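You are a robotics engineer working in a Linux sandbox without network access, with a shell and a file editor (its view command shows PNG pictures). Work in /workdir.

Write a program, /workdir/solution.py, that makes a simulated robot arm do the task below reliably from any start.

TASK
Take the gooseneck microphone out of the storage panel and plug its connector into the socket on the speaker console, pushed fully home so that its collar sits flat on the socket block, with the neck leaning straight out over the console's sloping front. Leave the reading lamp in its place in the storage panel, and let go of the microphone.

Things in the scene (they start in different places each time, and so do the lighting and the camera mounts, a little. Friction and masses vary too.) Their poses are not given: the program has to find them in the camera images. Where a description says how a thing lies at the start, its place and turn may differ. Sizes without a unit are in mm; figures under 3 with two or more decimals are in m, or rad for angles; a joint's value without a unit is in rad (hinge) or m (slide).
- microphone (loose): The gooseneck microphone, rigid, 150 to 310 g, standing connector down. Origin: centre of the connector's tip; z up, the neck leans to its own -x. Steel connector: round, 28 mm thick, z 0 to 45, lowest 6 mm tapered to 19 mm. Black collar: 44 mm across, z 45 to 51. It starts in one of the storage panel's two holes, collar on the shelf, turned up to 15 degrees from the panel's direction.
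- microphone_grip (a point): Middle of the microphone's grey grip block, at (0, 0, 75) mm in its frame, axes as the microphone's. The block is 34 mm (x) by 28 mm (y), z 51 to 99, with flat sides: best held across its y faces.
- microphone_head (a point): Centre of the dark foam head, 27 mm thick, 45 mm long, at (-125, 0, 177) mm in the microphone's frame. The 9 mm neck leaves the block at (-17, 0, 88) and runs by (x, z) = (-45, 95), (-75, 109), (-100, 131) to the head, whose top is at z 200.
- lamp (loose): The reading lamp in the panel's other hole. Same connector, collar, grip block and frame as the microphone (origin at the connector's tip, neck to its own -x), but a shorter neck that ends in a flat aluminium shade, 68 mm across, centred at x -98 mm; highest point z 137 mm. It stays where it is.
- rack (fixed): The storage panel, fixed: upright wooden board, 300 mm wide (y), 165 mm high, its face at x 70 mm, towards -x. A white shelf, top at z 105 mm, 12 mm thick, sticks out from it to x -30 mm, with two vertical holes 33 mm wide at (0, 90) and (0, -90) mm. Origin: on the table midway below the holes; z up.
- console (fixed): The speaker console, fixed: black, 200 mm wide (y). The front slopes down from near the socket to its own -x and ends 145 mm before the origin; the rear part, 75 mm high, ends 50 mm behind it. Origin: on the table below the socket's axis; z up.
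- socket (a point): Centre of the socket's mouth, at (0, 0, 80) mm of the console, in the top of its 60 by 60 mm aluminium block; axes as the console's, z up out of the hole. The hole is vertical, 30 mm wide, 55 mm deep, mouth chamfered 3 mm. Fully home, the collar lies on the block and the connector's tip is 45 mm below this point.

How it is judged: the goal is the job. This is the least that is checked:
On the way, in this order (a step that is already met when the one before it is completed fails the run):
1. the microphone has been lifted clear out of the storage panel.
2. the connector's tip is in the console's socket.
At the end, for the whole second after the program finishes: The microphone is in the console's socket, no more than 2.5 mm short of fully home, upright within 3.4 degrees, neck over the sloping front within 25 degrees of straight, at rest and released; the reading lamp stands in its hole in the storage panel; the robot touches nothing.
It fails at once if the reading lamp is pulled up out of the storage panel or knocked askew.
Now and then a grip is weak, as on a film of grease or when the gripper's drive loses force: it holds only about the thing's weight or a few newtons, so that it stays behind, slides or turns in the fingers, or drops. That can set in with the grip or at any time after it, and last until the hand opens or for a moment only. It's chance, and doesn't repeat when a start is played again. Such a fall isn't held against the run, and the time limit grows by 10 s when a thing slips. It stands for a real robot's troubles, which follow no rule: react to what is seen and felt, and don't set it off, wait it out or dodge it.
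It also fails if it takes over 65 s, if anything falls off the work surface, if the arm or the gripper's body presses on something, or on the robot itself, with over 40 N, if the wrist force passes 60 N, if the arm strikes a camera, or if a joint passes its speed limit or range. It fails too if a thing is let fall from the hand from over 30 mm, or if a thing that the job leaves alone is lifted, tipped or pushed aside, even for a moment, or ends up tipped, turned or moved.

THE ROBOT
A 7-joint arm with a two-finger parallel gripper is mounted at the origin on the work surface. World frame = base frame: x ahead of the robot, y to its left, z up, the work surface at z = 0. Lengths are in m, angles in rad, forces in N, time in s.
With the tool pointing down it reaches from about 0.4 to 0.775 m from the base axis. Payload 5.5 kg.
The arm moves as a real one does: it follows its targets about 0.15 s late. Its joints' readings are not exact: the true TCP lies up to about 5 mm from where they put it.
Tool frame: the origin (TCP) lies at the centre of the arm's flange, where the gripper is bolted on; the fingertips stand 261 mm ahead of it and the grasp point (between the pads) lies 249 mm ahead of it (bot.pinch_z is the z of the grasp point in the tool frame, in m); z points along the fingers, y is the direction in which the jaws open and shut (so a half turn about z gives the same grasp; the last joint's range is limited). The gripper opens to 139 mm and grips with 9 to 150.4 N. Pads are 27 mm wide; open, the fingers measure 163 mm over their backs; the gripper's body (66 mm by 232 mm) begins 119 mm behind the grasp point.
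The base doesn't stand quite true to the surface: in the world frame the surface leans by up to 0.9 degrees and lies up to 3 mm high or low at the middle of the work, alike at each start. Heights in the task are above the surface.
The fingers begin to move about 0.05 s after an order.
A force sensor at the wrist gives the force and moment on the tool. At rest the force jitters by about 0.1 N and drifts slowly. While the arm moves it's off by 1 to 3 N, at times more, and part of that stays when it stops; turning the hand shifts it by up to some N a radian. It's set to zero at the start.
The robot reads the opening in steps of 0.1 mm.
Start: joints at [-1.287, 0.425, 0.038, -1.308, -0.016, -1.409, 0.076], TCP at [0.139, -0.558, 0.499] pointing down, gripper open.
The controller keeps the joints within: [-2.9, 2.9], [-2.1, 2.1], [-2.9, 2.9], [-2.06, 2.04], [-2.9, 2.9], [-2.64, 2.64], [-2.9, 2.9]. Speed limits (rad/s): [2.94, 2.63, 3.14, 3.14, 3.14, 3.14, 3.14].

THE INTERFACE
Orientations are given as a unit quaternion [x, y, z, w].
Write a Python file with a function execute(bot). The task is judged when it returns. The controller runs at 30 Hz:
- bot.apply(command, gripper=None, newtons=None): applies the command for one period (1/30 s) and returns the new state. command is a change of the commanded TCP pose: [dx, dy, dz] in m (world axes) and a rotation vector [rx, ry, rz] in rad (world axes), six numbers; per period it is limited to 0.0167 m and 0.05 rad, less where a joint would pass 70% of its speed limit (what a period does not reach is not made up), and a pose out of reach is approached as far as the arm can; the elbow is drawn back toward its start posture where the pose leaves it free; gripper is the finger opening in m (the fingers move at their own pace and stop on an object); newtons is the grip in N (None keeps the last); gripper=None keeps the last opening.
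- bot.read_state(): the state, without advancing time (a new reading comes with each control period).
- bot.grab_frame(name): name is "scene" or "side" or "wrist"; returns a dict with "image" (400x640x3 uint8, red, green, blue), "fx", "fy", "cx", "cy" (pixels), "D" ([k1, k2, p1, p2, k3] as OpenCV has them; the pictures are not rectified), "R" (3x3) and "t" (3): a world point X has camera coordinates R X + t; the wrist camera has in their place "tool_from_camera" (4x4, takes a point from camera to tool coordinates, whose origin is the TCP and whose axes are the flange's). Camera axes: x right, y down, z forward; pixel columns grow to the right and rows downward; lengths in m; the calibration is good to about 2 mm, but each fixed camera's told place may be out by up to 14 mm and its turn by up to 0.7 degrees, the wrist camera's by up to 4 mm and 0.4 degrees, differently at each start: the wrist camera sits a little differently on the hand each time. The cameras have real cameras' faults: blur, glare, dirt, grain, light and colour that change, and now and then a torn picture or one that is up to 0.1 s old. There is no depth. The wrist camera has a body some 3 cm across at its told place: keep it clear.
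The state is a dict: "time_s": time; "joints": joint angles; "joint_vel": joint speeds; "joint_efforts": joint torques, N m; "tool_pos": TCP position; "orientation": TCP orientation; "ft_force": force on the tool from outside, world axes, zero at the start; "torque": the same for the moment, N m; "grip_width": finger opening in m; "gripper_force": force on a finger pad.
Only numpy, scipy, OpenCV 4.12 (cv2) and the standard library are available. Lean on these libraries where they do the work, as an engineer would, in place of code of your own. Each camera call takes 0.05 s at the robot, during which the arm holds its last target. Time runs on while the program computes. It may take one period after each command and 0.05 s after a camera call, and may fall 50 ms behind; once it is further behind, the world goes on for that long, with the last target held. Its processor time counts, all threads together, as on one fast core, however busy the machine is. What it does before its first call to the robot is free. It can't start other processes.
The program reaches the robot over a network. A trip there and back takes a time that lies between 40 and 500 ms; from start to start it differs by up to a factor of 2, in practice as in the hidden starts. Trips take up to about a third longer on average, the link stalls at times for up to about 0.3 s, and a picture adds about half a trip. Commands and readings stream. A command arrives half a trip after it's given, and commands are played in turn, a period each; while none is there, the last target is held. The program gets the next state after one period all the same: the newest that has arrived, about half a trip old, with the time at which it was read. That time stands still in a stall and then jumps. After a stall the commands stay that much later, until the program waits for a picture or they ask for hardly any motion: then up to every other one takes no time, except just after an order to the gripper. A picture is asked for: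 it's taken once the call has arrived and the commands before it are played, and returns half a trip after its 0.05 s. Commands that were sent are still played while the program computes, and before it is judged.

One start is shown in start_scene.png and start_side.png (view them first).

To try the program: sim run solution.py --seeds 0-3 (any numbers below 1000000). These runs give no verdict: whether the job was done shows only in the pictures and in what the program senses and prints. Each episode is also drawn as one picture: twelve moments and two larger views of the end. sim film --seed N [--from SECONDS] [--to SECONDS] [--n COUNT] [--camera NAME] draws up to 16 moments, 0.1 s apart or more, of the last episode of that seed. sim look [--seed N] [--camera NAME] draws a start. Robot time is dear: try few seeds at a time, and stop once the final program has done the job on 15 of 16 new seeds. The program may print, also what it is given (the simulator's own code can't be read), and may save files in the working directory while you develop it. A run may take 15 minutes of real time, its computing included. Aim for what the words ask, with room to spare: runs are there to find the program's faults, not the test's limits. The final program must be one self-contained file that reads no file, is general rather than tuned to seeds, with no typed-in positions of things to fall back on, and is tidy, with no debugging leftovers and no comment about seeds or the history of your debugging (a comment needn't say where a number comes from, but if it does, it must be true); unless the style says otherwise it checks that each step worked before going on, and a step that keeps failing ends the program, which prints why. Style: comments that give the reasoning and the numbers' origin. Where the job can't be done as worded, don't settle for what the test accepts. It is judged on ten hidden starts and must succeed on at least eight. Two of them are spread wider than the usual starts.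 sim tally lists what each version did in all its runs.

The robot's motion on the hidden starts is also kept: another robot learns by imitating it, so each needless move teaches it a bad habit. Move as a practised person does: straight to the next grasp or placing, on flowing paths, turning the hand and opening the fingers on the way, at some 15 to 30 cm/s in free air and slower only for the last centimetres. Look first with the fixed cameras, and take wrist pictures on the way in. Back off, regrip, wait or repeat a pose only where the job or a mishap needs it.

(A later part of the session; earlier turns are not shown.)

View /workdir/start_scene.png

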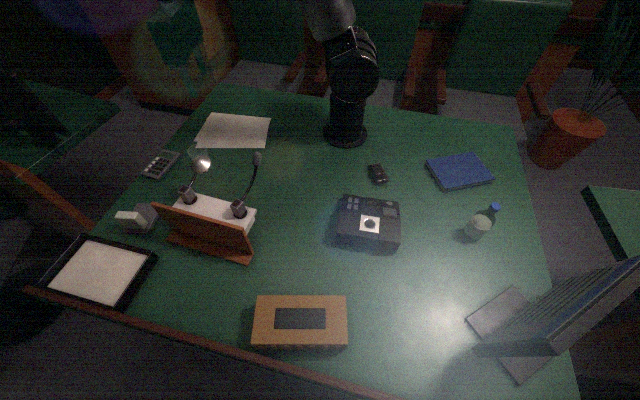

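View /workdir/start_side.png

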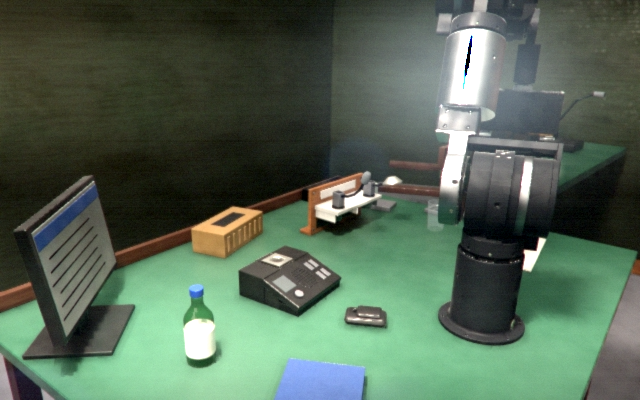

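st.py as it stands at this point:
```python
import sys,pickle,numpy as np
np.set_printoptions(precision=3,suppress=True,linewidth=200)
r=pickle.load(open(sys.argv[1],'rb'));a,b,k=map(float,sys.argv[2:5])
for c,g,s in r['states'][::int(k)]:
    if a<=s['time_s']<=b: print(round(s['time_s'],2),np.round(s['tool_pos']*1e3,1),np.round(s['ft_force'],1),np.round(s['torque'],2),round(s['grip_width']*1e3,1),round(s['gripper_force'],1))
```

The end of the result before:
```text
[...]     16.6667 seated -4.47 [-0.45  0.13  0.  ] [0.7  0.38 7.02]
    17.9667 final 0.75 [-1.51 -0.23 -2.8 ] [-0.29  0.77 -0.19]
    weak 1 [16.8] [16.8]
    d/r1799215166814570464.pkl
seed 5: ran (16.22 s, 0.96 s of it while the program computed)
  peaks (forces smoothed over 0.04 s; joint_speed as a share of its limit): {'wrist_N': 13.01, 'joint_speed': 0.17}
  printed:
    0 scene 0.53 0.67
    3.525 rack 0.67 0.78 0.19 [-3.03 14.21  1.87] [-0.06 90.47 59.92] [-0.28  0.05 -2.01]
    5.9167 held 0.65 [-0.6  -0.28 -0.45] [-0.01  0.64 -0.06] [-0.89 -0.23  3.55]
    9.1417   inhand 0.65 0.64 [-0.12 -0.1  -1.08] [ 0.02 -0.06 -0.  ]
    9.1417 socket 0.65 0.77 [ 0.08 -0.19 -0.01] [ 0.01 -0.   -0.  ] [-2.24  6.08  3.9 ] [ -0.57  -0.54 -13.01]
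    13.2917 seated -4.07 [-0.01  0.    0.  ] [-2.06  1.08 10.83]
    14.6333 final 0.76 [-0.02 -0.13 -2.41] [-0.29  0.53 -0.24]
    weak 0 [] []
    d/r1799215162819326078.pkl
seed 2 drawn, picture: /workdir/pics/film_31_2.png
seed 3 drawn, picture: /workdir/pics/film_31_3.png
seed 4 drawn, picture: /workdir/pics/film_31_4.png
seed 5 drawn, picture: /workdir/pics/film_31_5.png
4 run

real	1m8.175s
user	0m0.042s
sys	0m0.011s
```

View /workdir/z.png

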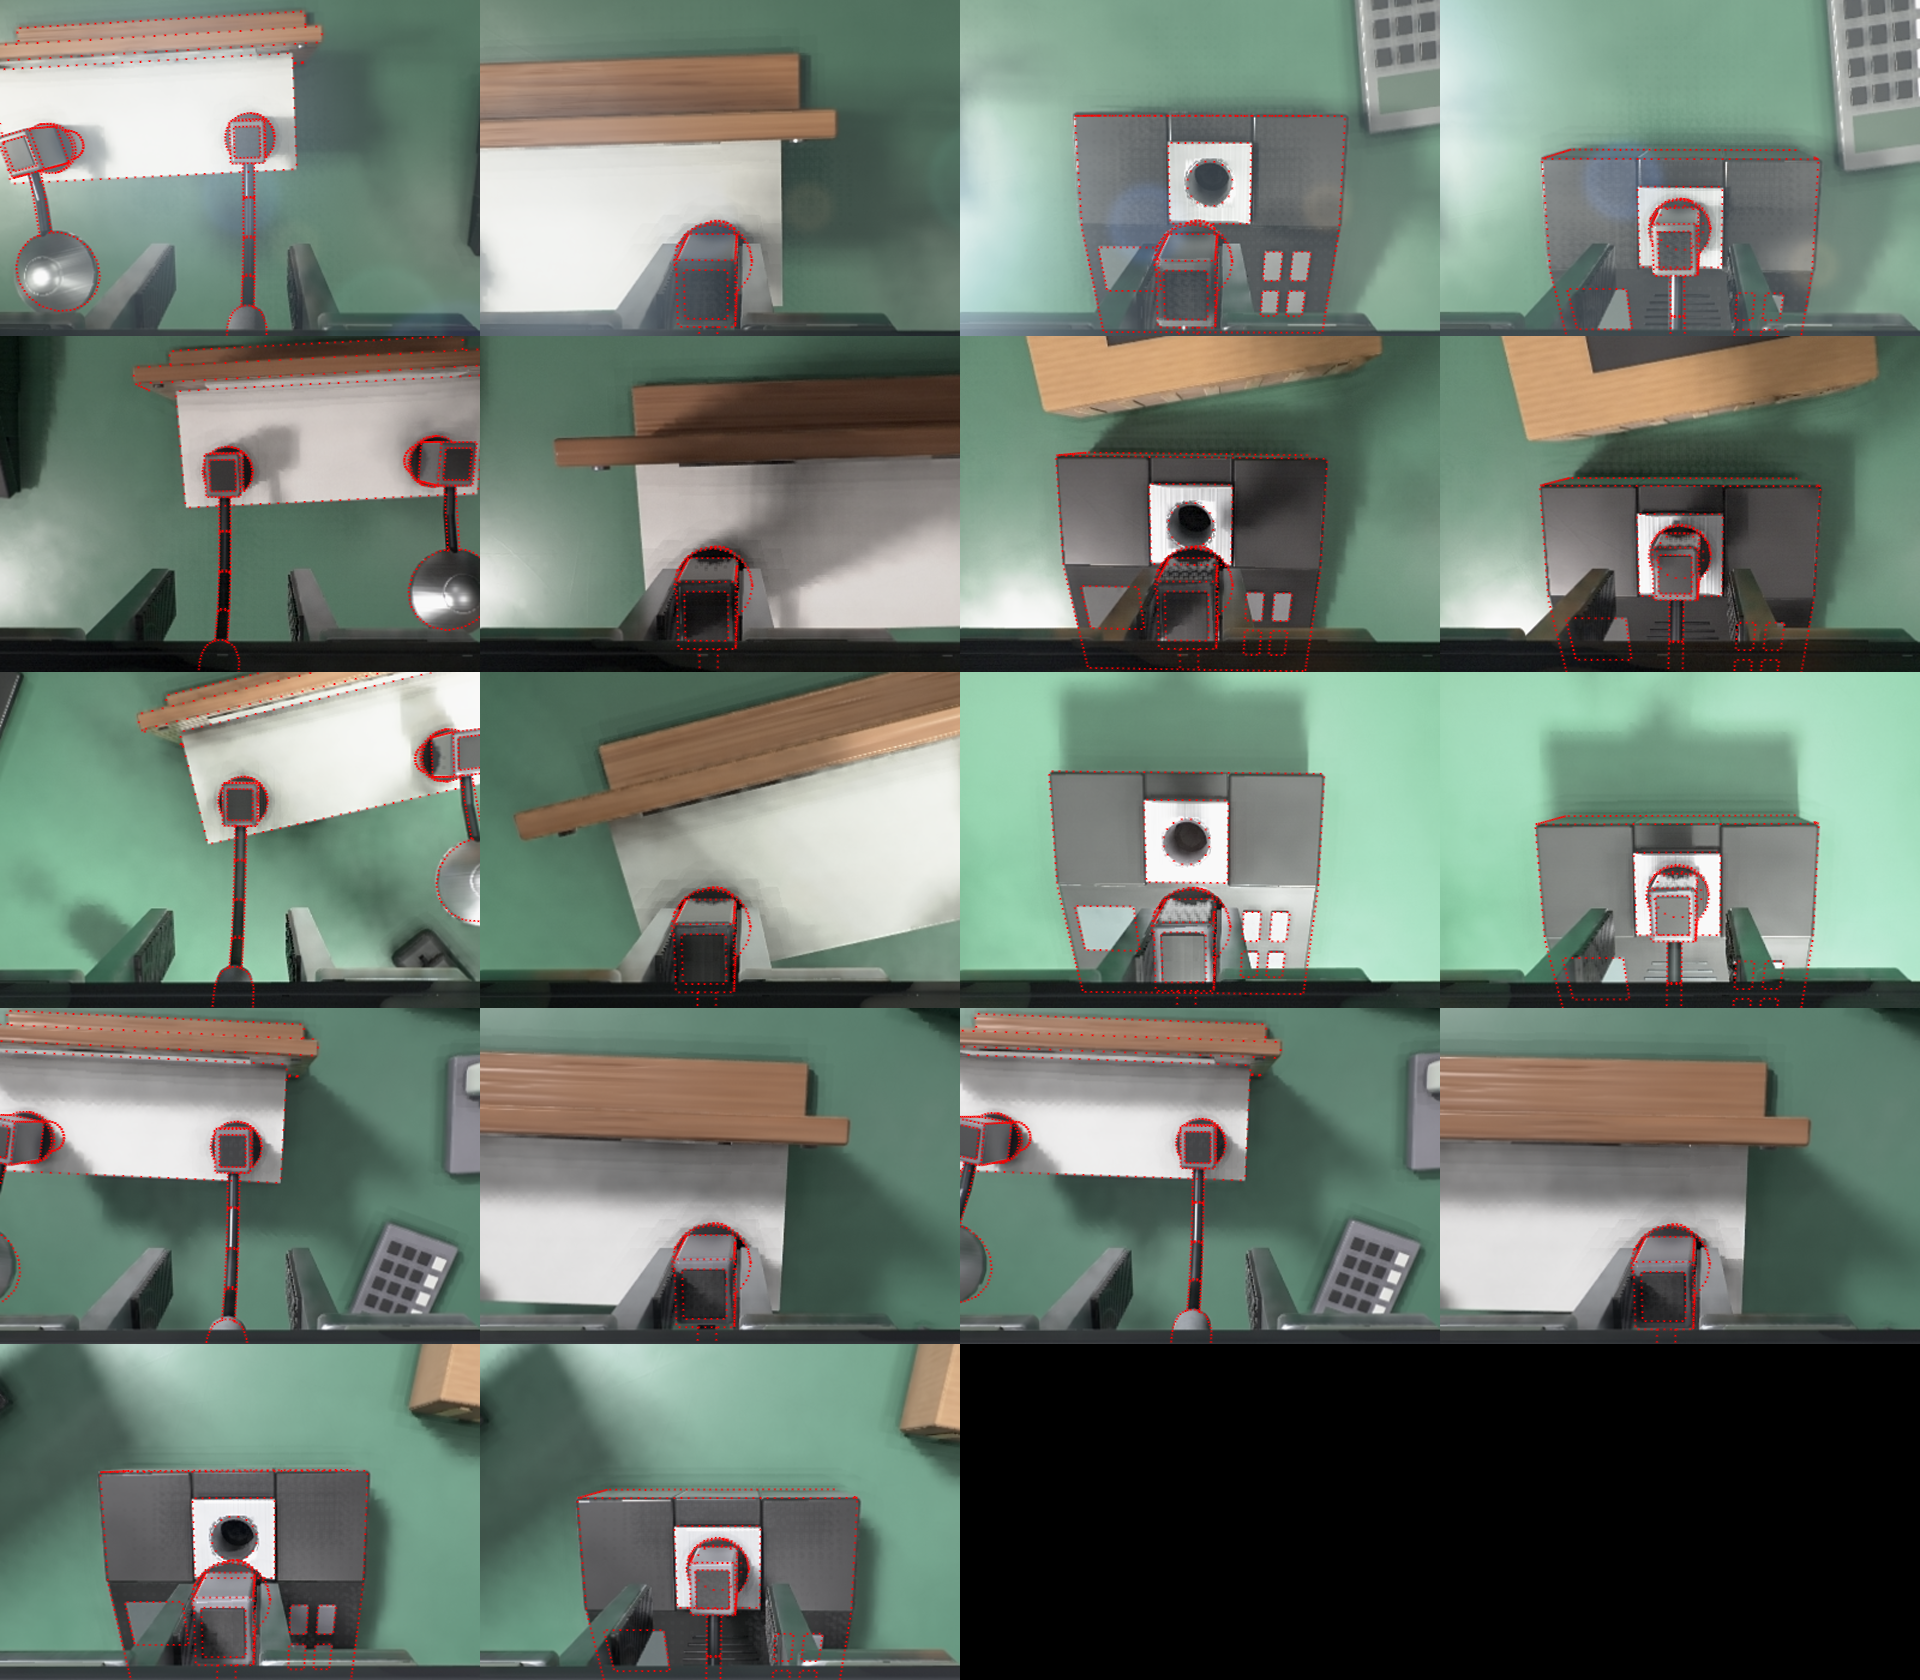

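```bash
cd /workdir; cat > t6.py <<'E'
import pickle,glob
exec(open('vis.py').read()+open('per.py').read())
np.set_printoptions(precision=2,suppress=True,linewidth=200)
HO=hand_shape(.06)
D=[]
for fn in sorted(glob.glob('d/r*')):
    r=pickle.load(open(fn,'rb'))
    for im,K,cam,items in r['notes']:
      if items[0][0]=='RACK':
        v=View(dict(image=im,fx=K[0,0],fy=K[1,1],cx=K[0,2],cy=K[1,2],D=[0]*5),cam);v.blockers=[(HO,cam@inv(np.array(r['frames'][1 if r['frames'][0][0]=='scene' else 0][1]['tool_from_camera'])))];D.append([[v],items[0][1],items[1][1]])
def mk(q): return Shape([box((q[0],q[1]),(-q[2],q[2]),(q[3],165)),box((70,q[4]),(-q[5],q[5]),(0,q[3])),box((q[6],70),(-q[7],q[7]),(93,105))],spacing=8)
q=np.array([70,81,150,10,120,150,-30,131.])
for it in range(4):
    sh=mk(q)
    for d in D:
        d[1],m=refine(d[0],sh,d[1],(0.05,0.05,0.005,.5*DEG,.5*DEG,.3),prior=flat_pose(*d[1][:2,3],yaw_of(d[1])),pivot=(0,0,.08))
        T,m2=refine(d[0],MIC,d[2],(.003,.003,.005,.01,.01,.1))
        if it in(0,3):print(moved(d[1],[0,0,.105])*1e3,turn_of(d[1])/DEG,round(m,2),(inv(d[1])@T)[:3,3]*1e3)
    def cost(q):
        h=mk(q);c=0
        for (v,),T,_ in D:
            p,t=v.edges_of(h,T);w=moved(T,p);d,s=v.nearest_edges(v.project(w),v.normals(w,t@T[:3,:3].T),2);c-=np.mean(s*np.exp(-d*d))
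        return c
    for k in range(8):
        ds=np.linspace(-1,1,9)*(2 if it<2 else .6);q[k]+=ds[np.argmin([cost(q+np.eye(8)[k]*d)+1e-4*abs(d) for d in ds])]
    print(q)
o=[]
for (v,),T,_ in D[-2:]:
    im=cv2.resize(v.image[10:210,20:400,::-1],None,fx=4,fy=4,interpolation=cv2.INTER_CUBIC)
    p,_=v.edges_of(sh,T)
    for u in (v.project(moved(T,p))+.5-(20,10))*4-.5: cv2.circle(im,(int(u[0]*8),int(u[1]*8)),9,(0,0,255),-1,cv2.LINE_AA,3)
    o.append(im)
cv2.imwrite('z.png',np.vstack(o))
E
OMP_NUM_THREADS=1 python3 t6.py; python3 st.py d/r1799215201551697944.pkl 5.3 6.7 1
```

View /workdir/z.png

```text
[527.17 278.08 104.02] [  0.1   -0.03 -11.03] 0.73 [ 0.01 90.07 55.24]
[ 602.07 -251.44  107.73] [-0.44  0.29  2.16] 0.72 [  0.   -90.55  58.09]
[566.48 148.94 103.1 ] [-0.62 -0.04 -9.31] 0.73 [ -0.1  -90.63  58.3 ]
[ 504.48 -268.03  106.87] [ 0.11  0.12 -4.86] 0.67 [-0.18 90.56 57.19]
[483.58 212.67  98.68] [ 0.03  0.11 -6.96] 0.79 [ 0.04 90.5  55.43]
[ 543.09 -273.57  112.46] [-0.45  0.78 10.22] 0.67 [ -0.46 -90.67  53.94]
[ 542.03 -274.05  107.2 ] [-0.28 -0.07 10.2 ] 0.7 [  1.24 -90.08  58.61]
[ 70.5  81.  149.   10.  120.  150.  -30.  131. ]
[ 70.5  81.  149.   10.5 120.  150.  -30.  131. ]
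[ 70.65  81.   148.85  10.65 120.   150.   -30.15 130.85]
[527.05 278.27 103.96] [ -0.07  -0.04 -11.13] 0.74 [-0.   90.06 55.58]
[ 601.97 -251.64  107.22] [-0.25  0.26  2.2 ] 0.76 [  0.02 -90.51  58.89]
[566.64 148.76 103.32] [-0.54  0.13 -9.31] 0.76 [ -0.13 -90.53  58.19]
[ 504.42 -267.93  106.9 ] [ 0.01  0.13 -4.94] 0.67 [-0.24 90.55 57.32]
[483.55 212.8   98.51] [-0.17  0.14 -7.  ] 0.81 [ 0.03 90.56 55.93]
[ 542.93 -273.86  110.94] [-0.32  0.66 10.28] 0.73 [ -0.49 -90.52  55.65]
[ 541.97 -274.21  106.59] [-0.08 -0.14 10.2 ] 0.73 [  1.27 -90.09  59.53]
[ 70.65  81.   148.85  10.8  120.   149.85 -30.3  130.85]
5.31 [ 559.  -363.   393.3] [-0.  -0.2 -0.5] [-0.01 -0.   -0.  ] 60.1 0.0
5.34 [ 559.  -363.   393.2] [-0.3 -0.  -0.2] [ 0.    0.01 -0.  ] 60.1 0.0
5.38 [ 558.9 -362.9  393. ] [-0.1 -0.1 -0.2] [-0.  0.  0.] 60.1 0.0
5.41 [ 558.8 -362.9  392.8] [-0.2 -0.1 -0.2] [-0.01  0.01 -0.02] 60.1 0.0
5.44 [ 558.7 -362.8  392.7] [-0.3 -0.  -0.1] [0.01 0.03 0.01] 57.9 0.0
5.47 [ 558.7 -362.8  392.7] [-0.4 -0.  -0.6] [ 0.01  0.02 -0.01] 51.9 0.0
5.51 [ 558.7 -362.8  392.6] [-0.3 -0.2 -0.5] [0.   0.01 0.  ] 44.1 0.0
5.54 [ 558.7 -362.8  392.7] [ 0.  -0.2 -0.5] [ 0.   -0.01 -0.01] 35.2 0.0
5.58 [ 558.8 -362.9  392.7] [-1.9  4.7 -0.4] [0.49 0.26 0.  ] 27.9 24.2
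5.61 [ 558.8 -362.9  392.7] [-0.9  0.2 -0.3] [ 0.08  0.17 -0.01] 27.9 25.0
5.64 [ 558.8 -362.9  392.7] [-0.6  0.2  0.7] [ 0.09  0.19 -0.01] 27.9 25.0
5.81 [ 559.  -363.   392.7] [-1.2  0.5  1.7] [ 0.13  0.28 -0.01] 27.9 25.0
5.84 [ 559.  -363.   392.7] [-1.1  0.4  1.8] [ 0.1   0.28 -0.02] 27.9 25.0
5.88 [ 559.  -363.   392.7] [-1.2  0.6  1.7] [ 0.08  0.31 -0.02] 27.9 25.0
5.91 [ 559.  -363.   392.7] [-1.   0.2  0.8] [ 0.    0.25 -0.03] 27.9 25.0
5.94 [ 559.  -363.   392.7] [-0.6  0.1 -0.5] [-0.03  0.16 -0.02] 27.9 25.0
5.97 [ 559.  -363.   392.7] [-0.3 -0.  -1.6] [-0.03  0.1  -0.01] 27.9 25.0
6.01 [ 559.  -363.1  392.7] [-0.5  0.  -3. ] [-0.    0.04 -0.02] 27.9 25.0
6.04 [ 559.1 -363.1  392.9] [-0.2 -0.4 -2.9] [-0.03 -0.02 -0.01] 27.9 25.0
6.08 [ 559.2 -363.1  393.3] [ 0.1 -0.4 -3.1] [-0.02 -0.01 -0.01] 27.9 25.0
6.11 [ 559.2 -363.1  394. ] [ 0.  -0.2 -2.8] [-0.03 -0.01 -0.01] 27.9 25.0
6.14 [ 559.2 -363.1  394.9] [-0.3 -0.6 -3.4] [-0.04  0.   -0.  ] 27.9 25.0
6.17 [ 559.2 -363.1  396.2] [-0.6 -0.7 -3.8] [0.02 0.03 0.01] 27.9 25.0
6.21 [ 559.2 -363.1  398. ] [-0.7 -0.6 -3.7] [-0.    0.03 -0.01] 27.9 25.0
6.24 [ 559.2 -363.1  400.5] [-1.2  0.4 -3.8] [-0.02  0.03 -0.  ] 27.9 25.0
6.28 [ 559.3 -363.1  403.7] [-0.6  0.6 -4.4] [-0.    0.03 -0.01] 27.9 25.0
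6.31 [ 559.3 -363.1  407.5] [-1.1  0.9 -4. ] [ 0.03  0.01 -0.  ] 27.9 25.0
6.34 [ 559.2 -363.2  411.8] [-0.7  0.2 -3.9] [-0.01  0.01  0.  ] 27.9 25.0
6.38 [ 559.2 -363.3  416.3] [-0.4  0.6 -4.1] [-0.    0.01 -0.01] 27.9 25.0
6.41 [ 559.  -363.4  421. ] [ 1.   1.  -3.6] [-0.02  0.01 -0.  ] 27.6 25.0
6.44 [ 558.9 -363.6  425.8] [-0.7 -0.5 -0.3] [ 0.01  0.1  -0.01] 23.2 0.3
6.47 [ 558.8 -363.7  430.5] [-0.3 -0.9 -0.1] [-0.03  0.02 -0.01] 11.5 0.0
6.51 [ 558.7 -363.7  435.2] [-0.8 -0.9  0.1] [-0.03  0.02 -0.01] 5.7 0.0
6.54 [ 558.7 -363.6  439.7] [-0.9 -0.2 -0.2] [-0.01  0.04 -0.  ] 2.8 0.0
6.58 [ 558.8 -363.4  443.9] [-0.6  0.   0.7] [-0.01  0.04 -0.01] 1.4 0.0
6.61 [ 558.9 -363.1  447.8] [0.2 0.1 1.6] [0.02 0.02 0.01] 0.7 0.0
6.64 [ 558.9 -362.9  451.1] [-0.   0.8  1.4] [0.01 0.02 0.  ] 0.4 0.0
6.67 [ 559.  -362.6  453.8] [-0.2  0.7  1.2] [ 0.01  0.02 -0.01] 2.6 0.0
```

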